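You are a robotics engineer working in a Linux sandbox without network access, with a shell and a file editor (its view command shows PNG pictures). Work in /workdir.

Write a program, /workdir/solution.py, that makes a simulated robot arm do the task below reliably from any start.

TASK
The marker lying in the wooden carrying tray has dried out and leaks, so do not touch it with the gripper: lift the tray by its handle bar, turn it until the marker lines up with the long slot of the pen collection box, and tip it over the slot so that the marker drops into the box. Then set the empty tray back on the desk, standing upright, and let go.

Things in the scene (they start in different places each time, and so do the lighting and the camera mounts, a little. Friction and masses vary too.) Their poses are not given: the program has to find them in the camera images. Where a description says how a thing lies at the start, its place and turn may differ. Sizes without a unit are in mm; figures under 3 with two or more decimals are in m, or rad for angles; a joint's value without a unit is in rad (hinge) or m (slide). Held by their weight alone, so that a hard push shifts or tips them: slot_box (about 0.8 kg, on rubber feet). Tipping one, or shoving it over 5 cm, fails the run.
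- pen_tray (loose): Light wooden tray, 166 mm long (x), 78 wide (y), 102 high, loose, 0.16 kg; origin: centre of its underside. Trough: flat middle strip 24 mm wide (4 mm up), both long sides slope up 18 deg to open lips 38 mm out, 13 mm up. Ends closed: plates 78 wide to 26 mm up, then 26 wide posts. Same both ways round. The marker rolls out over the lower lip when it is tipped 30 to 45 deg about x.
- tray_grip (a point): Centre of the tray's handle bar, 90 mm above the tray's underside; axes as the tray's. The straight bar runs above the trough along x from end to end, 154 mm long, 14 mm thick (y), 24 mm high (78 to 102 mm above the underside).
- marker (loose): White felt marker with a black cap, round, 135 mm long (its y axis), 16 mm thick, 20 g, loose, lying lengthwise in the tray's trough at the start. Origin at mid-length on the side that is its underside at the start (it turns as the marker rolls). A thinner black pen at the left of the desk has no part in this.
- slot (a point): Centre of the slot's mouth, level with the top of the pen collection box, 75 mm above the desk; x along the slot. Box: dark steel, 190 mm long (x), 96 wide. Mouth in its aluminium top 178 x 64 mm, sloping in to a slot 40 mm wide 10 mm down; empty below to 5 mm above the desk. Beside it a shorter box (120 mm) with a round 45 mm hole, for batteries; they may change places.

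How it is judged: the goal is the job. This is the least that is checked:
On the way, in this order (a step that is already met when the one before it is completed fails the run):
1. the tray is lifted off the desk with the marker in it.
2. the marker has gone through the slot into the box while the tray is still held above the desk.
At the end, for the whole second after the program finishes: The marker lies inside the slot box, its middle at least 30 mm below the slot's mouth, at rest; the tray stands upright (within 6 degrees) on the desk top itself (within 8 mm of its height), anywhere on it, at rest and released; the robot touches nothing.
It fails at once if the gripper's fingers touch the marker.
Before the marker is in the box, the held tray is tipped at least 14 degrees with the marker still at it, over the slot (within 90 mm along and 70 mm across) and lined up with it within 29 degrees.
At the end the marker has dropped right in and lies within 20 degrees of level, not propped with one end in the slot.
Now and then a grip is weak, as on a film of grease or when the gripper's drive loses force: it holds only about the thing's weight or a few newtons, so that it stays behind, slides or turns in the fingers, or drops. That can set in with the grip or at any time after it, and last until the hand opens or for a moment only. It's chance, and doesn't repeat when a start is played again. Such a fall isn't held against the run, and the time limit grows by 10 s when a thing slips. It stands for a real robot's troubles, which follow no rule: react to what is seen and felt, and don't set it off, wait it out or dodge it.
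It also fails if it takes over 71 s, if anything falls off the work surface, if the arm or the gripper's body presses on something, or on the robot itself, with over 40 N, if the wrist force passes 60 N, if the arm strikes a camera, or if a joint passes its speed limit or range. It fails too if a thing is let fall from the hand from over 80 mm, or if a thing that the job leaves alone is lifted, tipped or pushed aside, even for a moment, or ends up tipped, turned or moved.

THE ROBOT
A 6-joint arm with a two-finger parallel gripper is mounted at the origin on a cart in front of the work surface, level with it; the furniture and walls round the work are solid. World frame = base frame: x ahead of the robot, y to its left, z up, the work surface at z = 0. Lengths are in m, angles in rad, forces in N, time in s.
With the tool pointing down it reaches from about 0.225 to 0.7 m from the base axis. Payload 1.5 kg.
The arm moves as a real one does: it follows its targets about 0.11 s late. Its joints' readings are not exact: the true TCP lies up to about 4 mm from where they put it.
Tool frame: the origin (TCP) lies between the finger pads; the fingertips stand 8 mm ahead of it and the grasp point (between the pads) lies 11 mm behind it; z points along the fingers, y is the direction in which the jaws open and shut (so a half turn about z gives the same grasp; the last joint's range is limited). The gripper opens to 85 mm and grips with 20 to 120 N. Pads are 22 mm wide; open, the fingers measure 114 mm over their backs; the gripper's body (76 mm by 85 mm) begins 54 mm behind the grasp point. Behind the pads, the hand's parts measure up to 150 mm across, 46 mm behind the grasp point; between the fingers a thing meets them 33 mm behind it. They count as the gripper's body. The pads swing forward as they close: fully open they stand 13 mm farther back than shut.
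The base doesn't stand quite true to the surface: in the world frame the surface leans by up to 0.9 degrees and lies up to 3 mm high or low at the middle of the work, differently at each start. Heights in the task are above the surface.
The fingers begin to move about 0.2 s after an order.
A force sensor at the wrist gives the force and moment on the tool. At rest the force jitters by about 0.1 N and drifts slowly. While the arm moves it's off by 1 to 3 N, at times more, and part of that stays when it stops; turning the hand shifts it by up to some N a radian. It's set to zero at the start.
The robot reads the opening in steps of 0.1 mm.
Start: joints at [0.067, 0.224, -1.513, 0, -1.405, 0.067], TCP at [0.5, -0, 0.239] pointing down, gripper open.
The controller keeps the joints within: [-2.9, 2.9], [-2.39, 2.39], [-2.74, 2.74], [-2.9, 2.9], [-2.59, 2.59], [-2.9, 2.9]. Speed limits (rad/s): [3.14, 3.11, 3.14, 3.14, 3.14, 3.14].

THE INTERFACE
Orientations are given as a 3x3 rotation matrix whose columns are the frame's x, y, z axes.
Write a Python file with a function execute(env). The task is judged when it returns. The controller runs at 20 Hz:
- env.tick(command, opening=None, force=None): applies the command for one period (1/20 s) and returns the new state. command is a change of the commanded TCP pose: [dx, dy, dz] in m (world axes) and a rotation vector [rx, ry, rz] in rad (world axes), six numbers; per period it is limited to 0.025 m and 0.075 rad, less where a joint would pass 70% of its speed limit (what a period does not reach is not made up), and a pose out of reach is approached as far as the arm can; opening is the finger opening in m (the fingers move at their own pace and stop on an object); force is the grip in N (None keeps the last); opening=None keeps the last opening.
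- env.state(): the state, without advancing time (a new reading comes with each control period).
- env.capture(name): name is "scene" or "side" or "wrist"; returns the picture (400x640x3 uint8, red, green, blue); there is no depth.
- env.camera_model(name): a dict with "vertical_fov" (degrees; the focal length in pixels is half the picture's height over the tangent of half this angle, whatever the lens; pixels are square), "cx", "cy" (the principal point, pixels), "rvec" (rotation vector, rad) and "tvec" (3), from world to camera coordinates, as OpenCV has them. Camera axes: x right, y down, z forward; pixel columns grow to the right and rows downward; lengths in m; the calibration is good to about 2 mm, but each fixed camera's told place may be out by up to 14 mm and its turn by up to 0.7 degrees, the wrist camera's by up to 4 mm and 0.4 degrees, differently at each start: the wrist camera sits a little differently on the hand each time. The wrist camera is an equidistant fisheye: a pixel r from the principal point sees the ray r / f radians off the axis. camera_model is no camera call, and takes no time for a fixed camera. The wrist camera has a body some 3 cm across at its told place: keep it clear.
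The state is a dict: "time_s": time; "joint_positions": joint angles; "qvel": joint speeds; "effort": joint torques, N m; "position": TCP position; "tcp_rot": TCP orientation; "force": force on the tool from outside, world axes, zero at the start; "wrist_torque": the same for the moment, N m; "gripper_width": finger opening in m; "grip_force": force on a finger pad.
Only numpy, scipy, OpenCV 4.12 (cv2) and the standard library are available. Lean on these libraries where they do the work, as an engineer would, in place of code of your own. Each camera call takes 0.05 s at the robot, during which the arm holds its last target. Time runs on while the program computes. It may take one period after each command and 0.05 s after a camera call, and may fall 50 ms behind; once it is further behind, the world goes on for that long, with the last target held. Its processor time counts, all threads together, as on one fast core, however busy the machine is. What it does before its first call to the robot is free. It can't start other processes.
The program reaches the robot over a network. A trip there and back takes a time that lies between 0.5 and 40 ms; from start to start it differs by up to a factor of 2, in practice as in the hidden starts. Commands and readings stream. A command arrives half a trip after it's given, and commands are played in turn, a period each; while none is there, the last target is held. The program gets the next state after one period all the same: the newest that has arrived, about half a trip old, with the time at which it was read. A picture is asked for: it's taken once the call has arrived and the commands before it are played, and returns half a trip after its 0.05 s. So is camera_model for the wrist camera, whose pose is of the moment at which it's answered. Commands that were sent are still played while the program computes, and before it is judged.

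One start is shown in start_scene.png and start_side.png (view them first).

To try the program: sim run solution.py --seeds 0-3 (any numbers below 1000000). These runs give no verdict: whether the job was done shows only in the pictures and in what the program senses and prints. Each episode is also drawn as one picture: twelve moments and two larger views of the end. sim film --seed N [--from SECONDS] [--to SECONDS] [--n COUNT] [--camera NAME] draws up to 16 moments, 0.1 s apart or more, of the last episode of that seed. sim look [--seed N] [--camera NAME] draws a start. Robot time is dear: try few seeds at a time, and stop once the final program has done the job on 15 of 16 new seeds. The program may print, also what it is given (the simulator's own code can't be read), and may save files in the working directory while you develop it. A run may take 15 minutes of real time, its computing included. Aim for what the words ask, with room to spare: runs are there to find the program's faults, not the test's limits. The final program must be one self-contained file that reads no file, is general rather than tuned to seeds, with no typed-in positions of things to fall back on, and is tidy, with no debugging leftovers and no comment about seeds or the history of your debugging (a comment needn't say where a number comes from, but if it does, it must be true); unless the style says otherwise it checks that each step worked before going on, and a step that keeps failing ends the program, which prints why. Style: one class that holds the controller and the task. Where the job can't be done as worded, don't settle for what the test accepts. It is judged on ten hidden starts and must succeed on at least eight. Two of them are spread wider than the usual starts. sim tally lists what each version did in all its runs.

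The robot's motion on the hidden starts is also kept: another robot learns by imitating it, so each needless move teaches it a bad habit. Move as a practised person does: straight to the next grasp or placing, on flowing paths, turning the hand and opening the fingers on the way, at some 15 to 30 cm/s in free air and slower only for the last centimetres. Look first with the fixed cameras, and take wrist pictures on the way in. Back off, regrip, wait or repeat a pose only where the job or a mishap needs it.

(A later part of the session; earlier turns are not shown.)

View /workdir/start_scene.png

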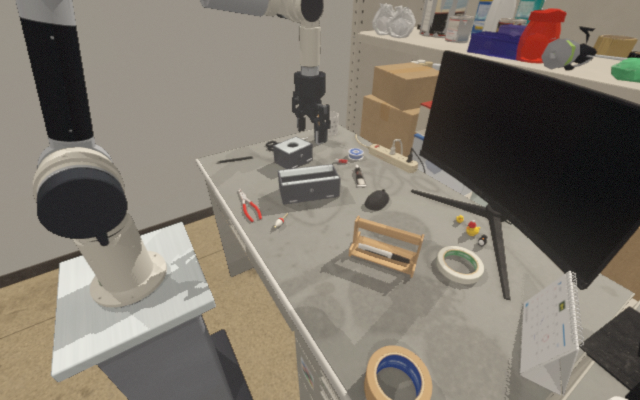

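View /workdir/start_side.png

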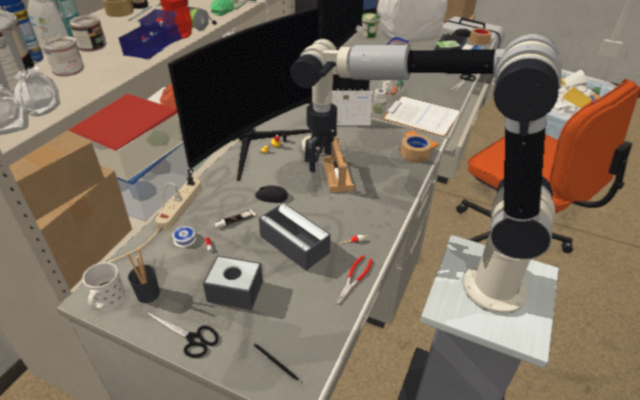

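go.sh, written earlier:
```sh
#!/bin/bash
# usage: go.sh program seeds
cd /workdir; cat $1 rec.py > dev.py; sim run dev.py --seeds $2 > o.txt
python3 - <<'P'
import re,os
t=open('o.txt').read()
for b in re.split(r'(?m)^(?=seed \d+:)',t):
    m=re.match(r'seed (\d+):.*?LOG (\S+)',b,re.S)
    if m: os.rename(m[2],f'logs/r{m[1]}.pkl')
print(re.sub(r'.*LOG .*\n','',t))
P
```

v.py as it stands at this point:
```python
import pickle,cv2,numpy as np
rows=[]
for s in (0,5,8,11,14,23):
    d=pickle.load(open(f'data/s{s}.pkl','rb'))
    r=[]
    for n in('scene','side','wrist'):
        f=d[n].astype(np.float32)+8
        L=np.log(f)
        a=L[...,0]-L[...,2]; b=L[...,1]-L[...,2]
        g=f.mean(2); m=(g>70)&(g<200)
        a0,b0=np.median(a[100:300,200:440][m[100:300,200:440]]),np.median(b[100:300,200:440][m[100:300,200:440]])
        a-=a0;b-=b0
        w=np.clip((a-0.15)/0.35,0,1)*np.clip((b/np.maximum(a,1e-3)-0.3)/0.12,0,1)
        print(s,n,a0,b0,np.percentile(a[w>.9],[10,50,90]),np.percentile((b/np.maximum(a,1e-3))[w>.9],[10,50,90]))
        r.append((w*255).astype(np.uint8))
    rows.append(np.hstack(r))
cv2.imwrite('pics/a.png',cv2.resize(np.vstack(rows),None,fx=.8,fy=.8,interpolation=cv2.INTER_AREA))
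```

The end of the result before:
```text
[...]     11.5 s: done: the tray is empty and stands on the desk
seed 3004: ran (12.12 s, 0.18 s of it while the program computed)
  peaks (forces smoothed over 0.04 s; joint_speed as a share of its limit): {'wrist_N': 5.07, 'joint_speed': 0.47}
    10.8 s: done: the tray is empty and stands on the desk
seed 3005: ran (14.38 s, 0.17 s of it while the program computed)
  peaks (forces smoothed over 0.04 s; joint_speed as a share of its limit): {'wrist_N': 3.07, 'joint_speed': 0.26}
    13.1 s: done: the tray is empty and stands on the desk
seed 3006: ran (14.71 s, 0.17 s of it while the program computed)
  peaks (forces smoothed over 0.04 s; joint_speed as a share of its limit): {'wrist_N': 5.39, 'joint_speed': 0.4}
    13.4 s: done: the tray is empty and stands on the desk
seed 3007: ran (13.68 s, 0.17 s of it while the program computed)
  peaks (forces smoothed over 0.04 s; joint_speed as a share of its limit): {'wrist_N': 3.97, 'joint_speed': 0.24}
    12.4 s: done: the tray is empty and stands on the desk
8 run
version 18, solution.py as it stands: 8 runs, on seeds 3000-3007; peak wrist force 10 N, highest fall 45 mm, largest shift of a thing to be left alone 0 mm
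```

```bash
cd /workdir; sim run solution.py --seeds 3008-3015 | grep -v -E 'drawn|printed'; sim tally | tail -1; python3 - <<'E'
import cv2,glob,numpy as np
ims=[]
for s in range(3000,3016):
    im=cv2.imread(glob.glob(f'pics/film_*_{s}.png')[0])[675:,600:]
    im=cv2.resize(im[140:400,110:410],None,fx=1.6,fy=1.6,interpolation=cv2.INTER_CUBIC);im=(255*(im/255)**.8).astype(np.uint8);cv2.putText(im,str(s),(5,25),0,.9,(0,255,255),2);ims.append(im)
cv2.imwrite('pics/a.png',np.vstack([np.hstack(ims[i:i+4]) for i in(0,4,8,12)]))
E
```

View /workdir/pics/a.png

```text
seed 3008: ran (14.75 s, 0.18 s of it while the program computed)
  peaks (forces smoothed over 0.04 s; joint_speed as a share of its limit): {'wrist_N': 5.5, 'joint_speed': 0.44}
    13.4 s: done: the tray is empty and stands on the desk
seed 3009: ran (13.81 s, 0.17 s of it while the program computed)
  peaks (forces smoothed over 0.04 s; joint_speed as a share of its limit): {'wrist_N': 5.59, 'joint_speed': 0.44}
    12.5 s: done: the tray is empty and stands on the desk
seed 3010: ran (12.82 s, 0.17 s of it while the program computed)
  peaks (forces smoothed over 0.04 s; joint_speed as a share of its limit): {'wrist_N': 6.81, 'joint_speed': 0.31}
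    11.5 s: done: the tray is empty and stands on the desk
seed 3011: ran (15.29 s, 0.18 s of it while the program computed)
  peaks (forces smoothed over 0.04 s; joint_speed as a share of its limit): {'wrist_N': 4.6, 'joint_speed': 0.34}
    14.0 s: done: the tray is empty and stands on the desk
seed 3012: ran (14.1 s, 0.17 s of it while the program computed)
  peaks (forces smoothed over 0.04 s; joint_speed as a share of its limit): {'wrist_N': 6.0, 'joint_speed': 0.25}
    12.8 s: done: the tray is empty and stands on the desk
seed 3013: ran (15.07 s, 0.17 s of it while the program computed)
  peaks (forces smoothed over 0.04 s; joint_speed as a share of its limit): {'wrist_N': 3.88, 'joint_speed': 0.47}
    13.8 s: done: the tray is empty and stands on the desk
seed 3014: ran (13.37 s, 0.18 s of it while the program computed)
  peaks (forces smoothed over 0.04 s; joint_speed as a share of its limit): {'wrist_N': 7.97, 'joint_speed': 0.38}
    12.1 s: done: the tray is empty and stands on the desk
seed 3015: ran (13.22 s, 0.17 s of it while the program computed)
  peaks (forces smoothed over 0.04 s; joint_speed as a share of its limit): {'wrist_N': 8.19, 'joint_speed': 0.35}
    11.9 s: done: the tray is empty and stands on the desk
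8 run
version 18, solution.py as it stands: 16 runs, on seeds 3000-3015; peak wrist force 10 N, highest fall 45 mm, largest shift of a thing to be left alone 0 mm
```

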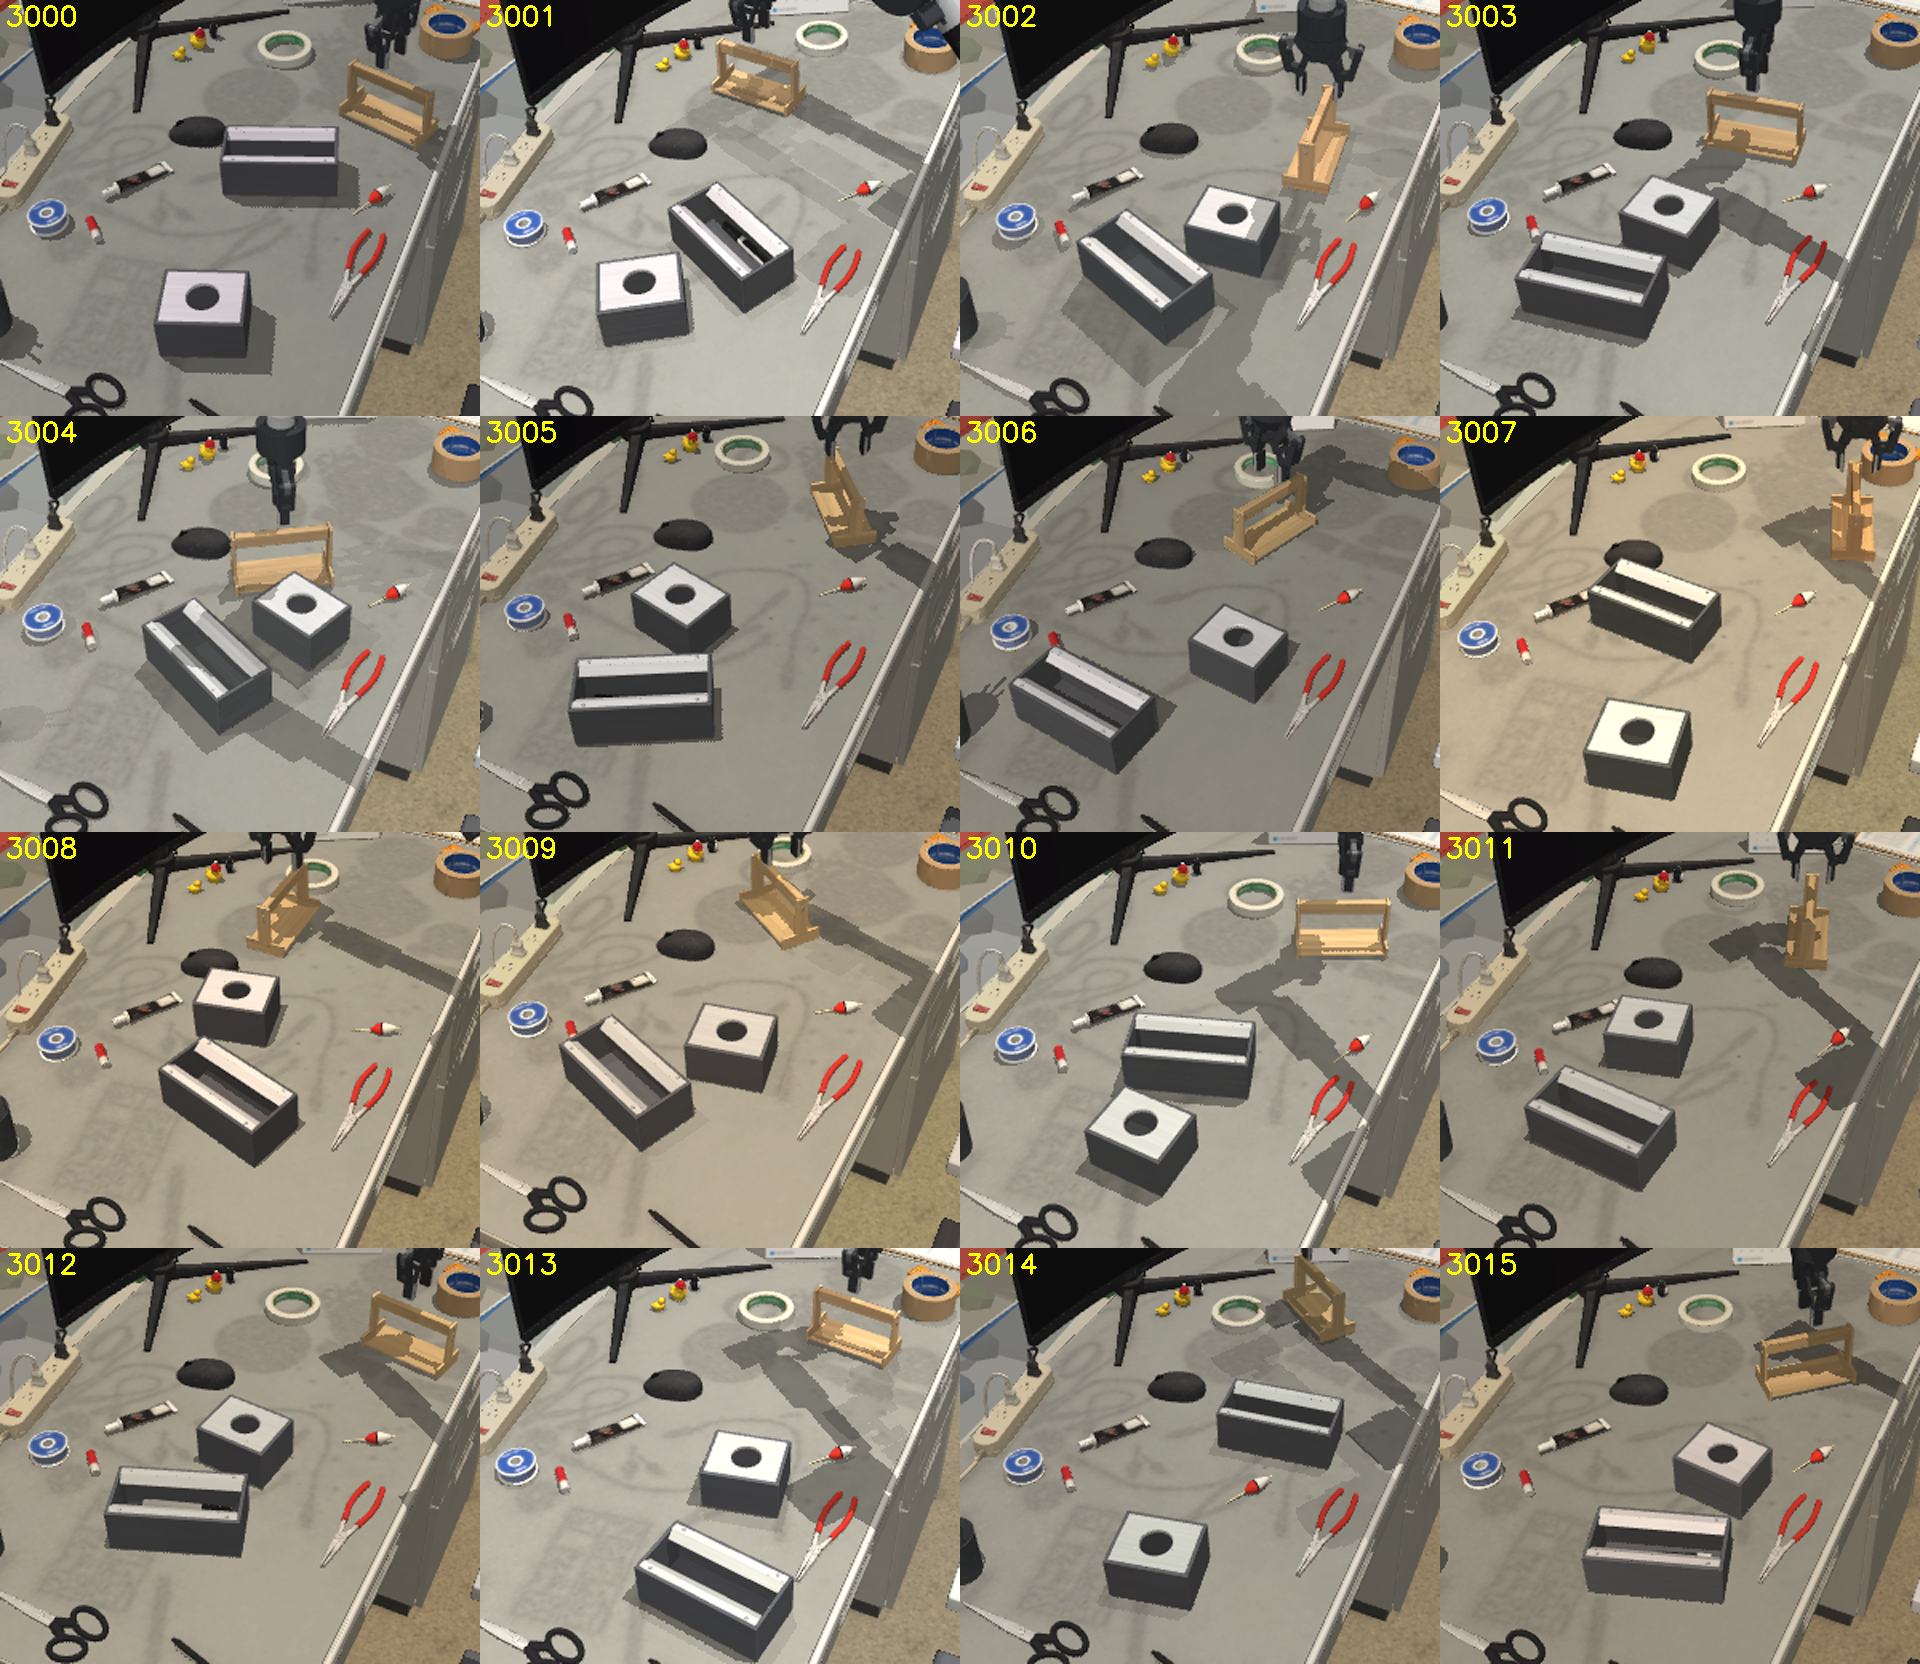

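```bash
cd /workdir; python3 - <<'E'
import subprocess,cv2,numpy as np
ends=[10.6,11.8,12.6,11.5,10.8,13.1,13.4,12.4,13.4,12.5,11.5,14.0,12.8,13.8,12.1,11.9]
rows=[]
for s,e in zip(range(3000,3016),ends):
    t=round(0.52*e+0.6,1)
    o=subprocess.run(f'sim film --seed {s} --from {t} --to {t+2.2} --n 12 --camera wrist',shell=True,capture_output=True,text=True).stdout
    im=cv2.imread(o.split()[-1]);h,w=im.shape[0]//3,im.shape[1]//4
    r=np.hstack([cv2.resize(im[j*h+62:j*h+142,i*w+88:i*w+218],(216,170),interpolation=cv2.INTER_CUBIC) for j in(0,1,2) for i in range(4)][:9])
    r=(255*(r/255)**.65).astype(np.uint8);cv2.putText(r,str(s),(3,18),0,.6,(0,255,255),2);rows.append(r)
cv2.imwrite('pics/a.png',np.vstack(rows[:8]));cv2.imwrite('pics/b.png',np.vstack(rows[8:]))
E
```

View /workdir/pics/a.png

View /workdir/pics/b.png

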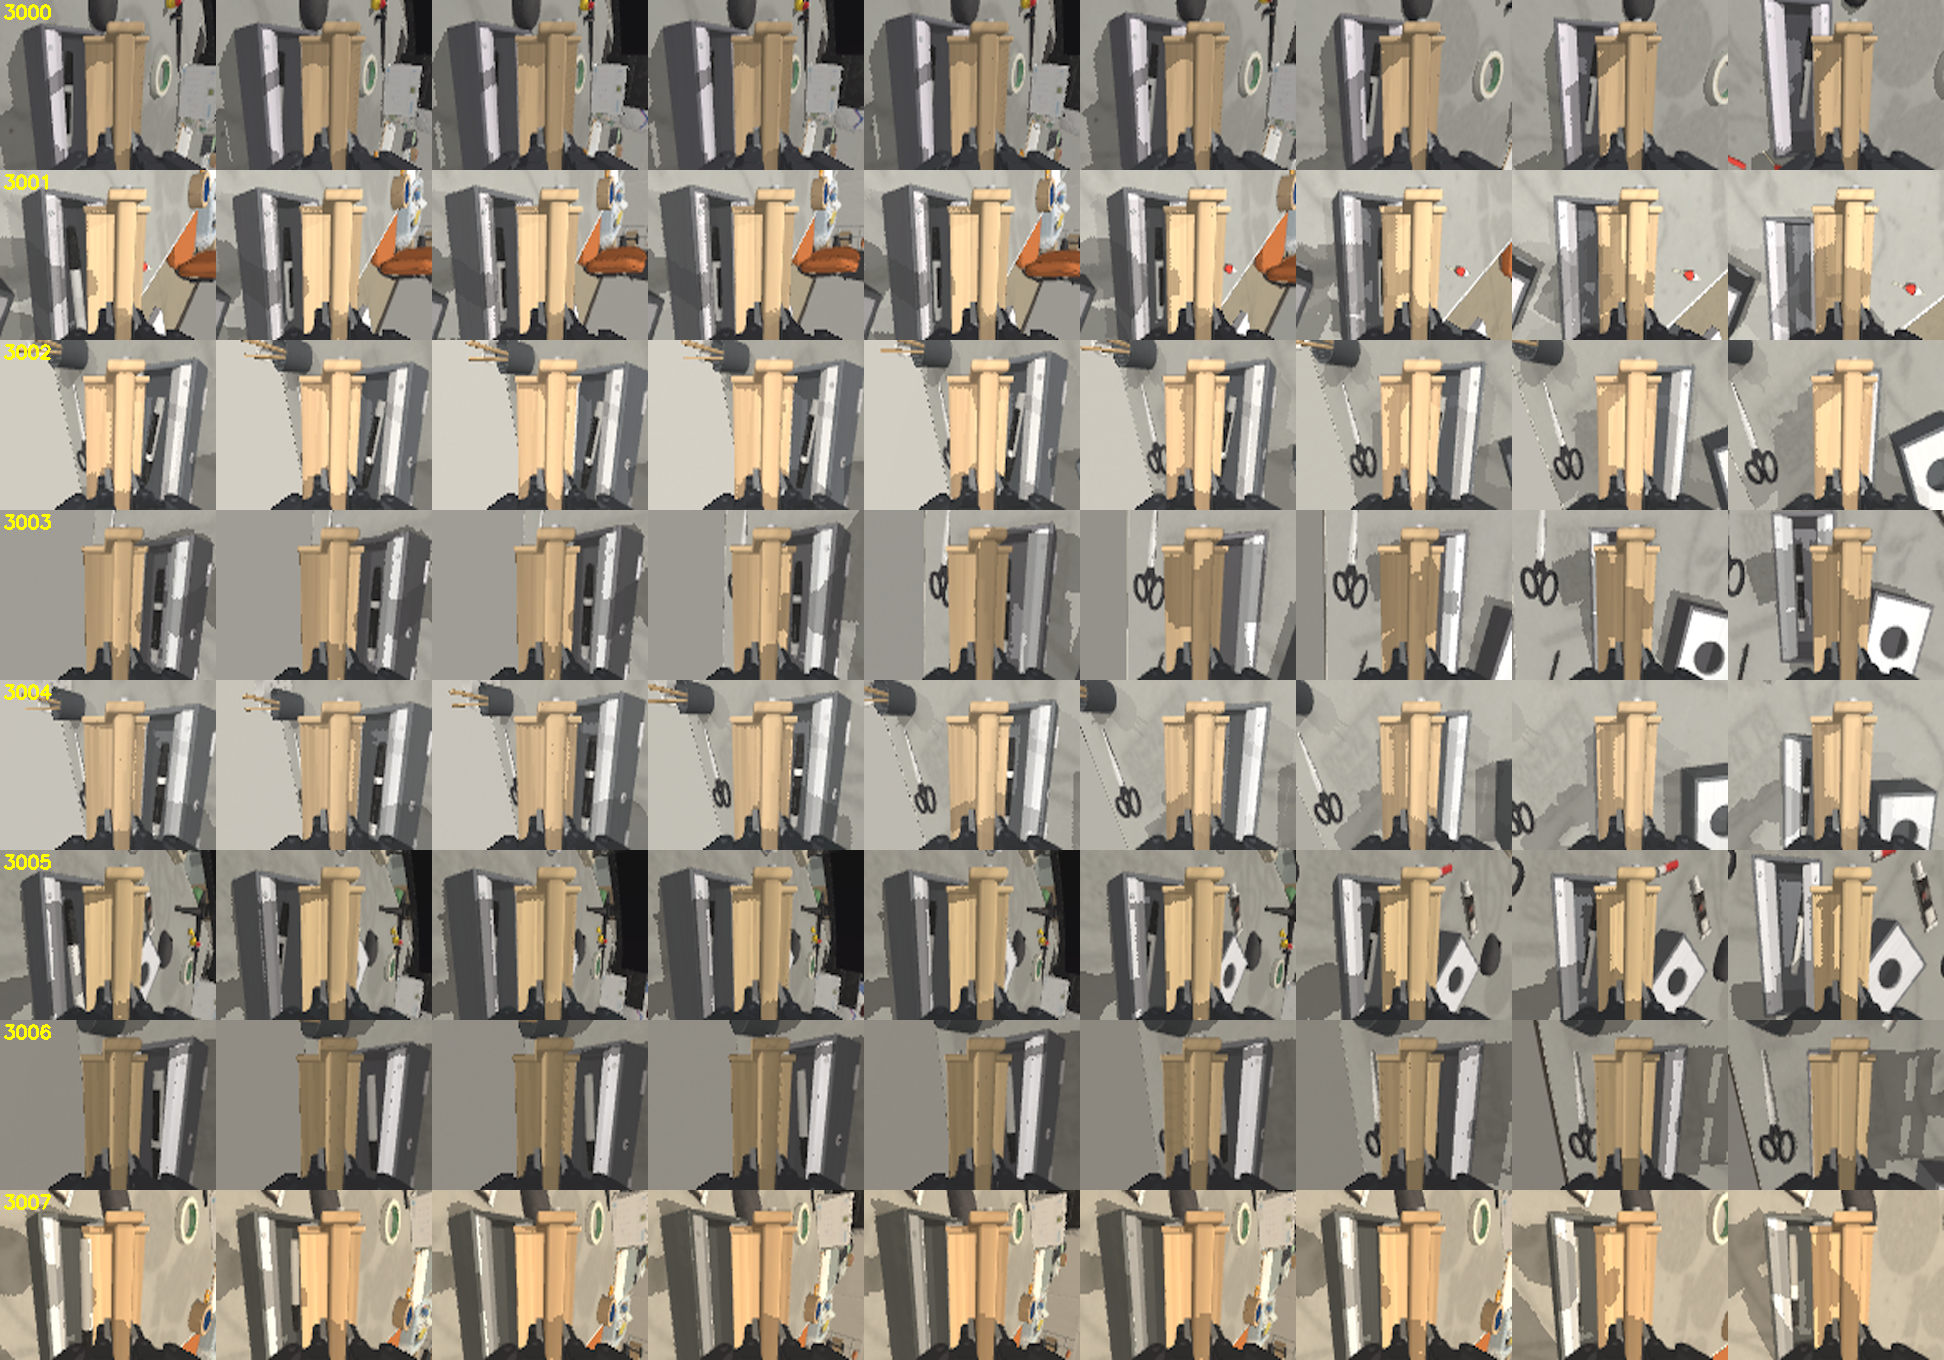

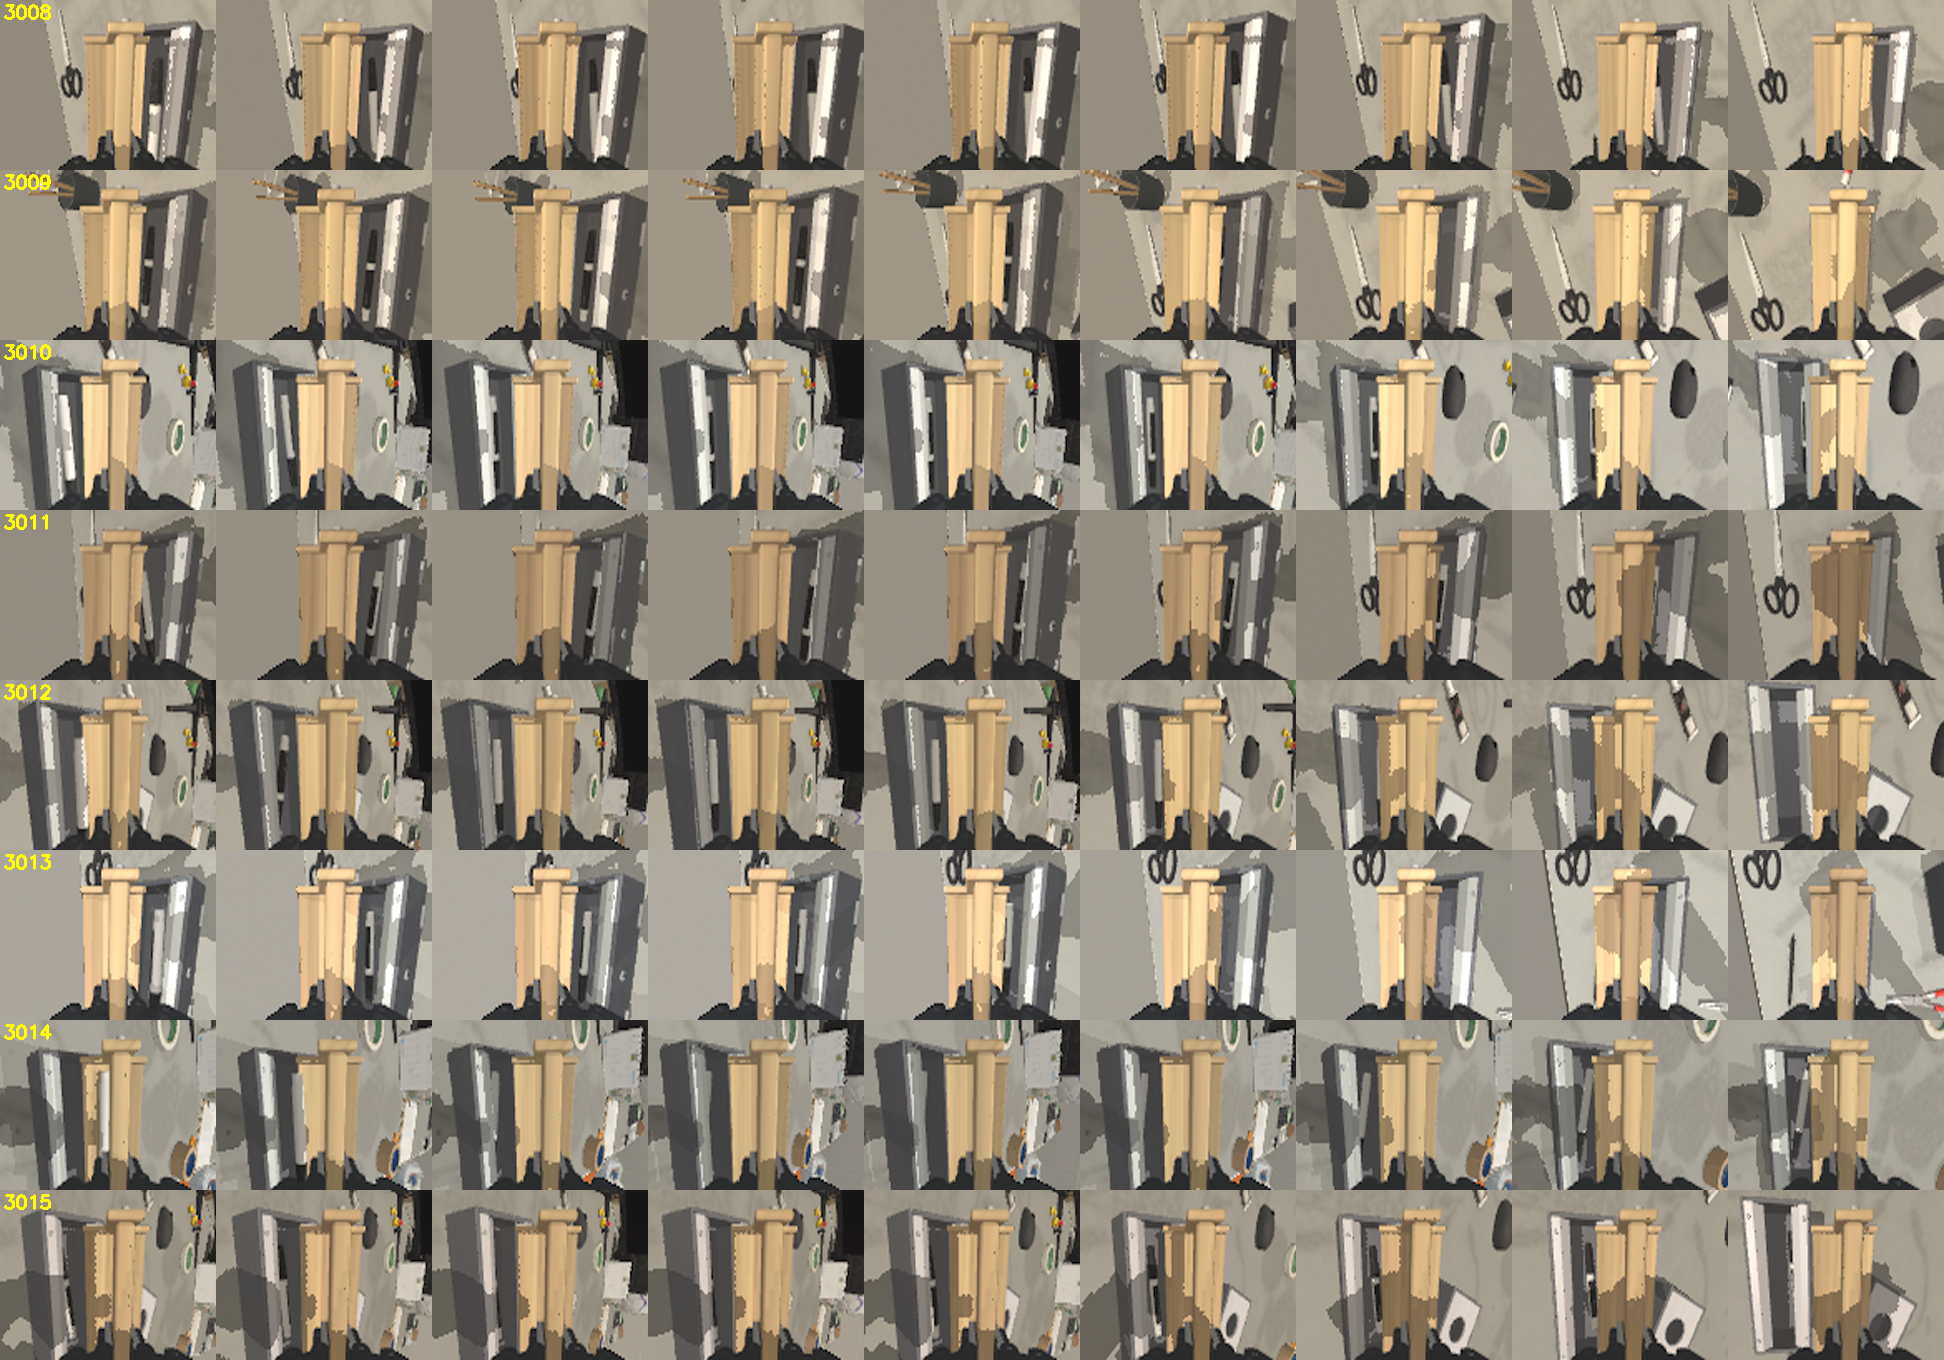

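```bash
cd /workdir; mkdir -p dev; mv cur.py dev.py drop.py first.py inj.py kin.py one.py probe.py rec.py sh.py sweep.py t.py task.py task0.py tv.py v.py v12.py vision.py go.sh o.txt cnt data logs dev/; grep -n -i -E 'seed|#D|open\(|pickle' solution.py; sim tally | tail -1; ls
```

```text
version 18, solution.py as it stands: 16 runs, on seeds 3000-3015; peak wrist force 10 N, highest fall 45 mm, largest shift of a thing to be left alone 0 mm
dev
pics
solution.py
start_scene.png
start_side.png
```

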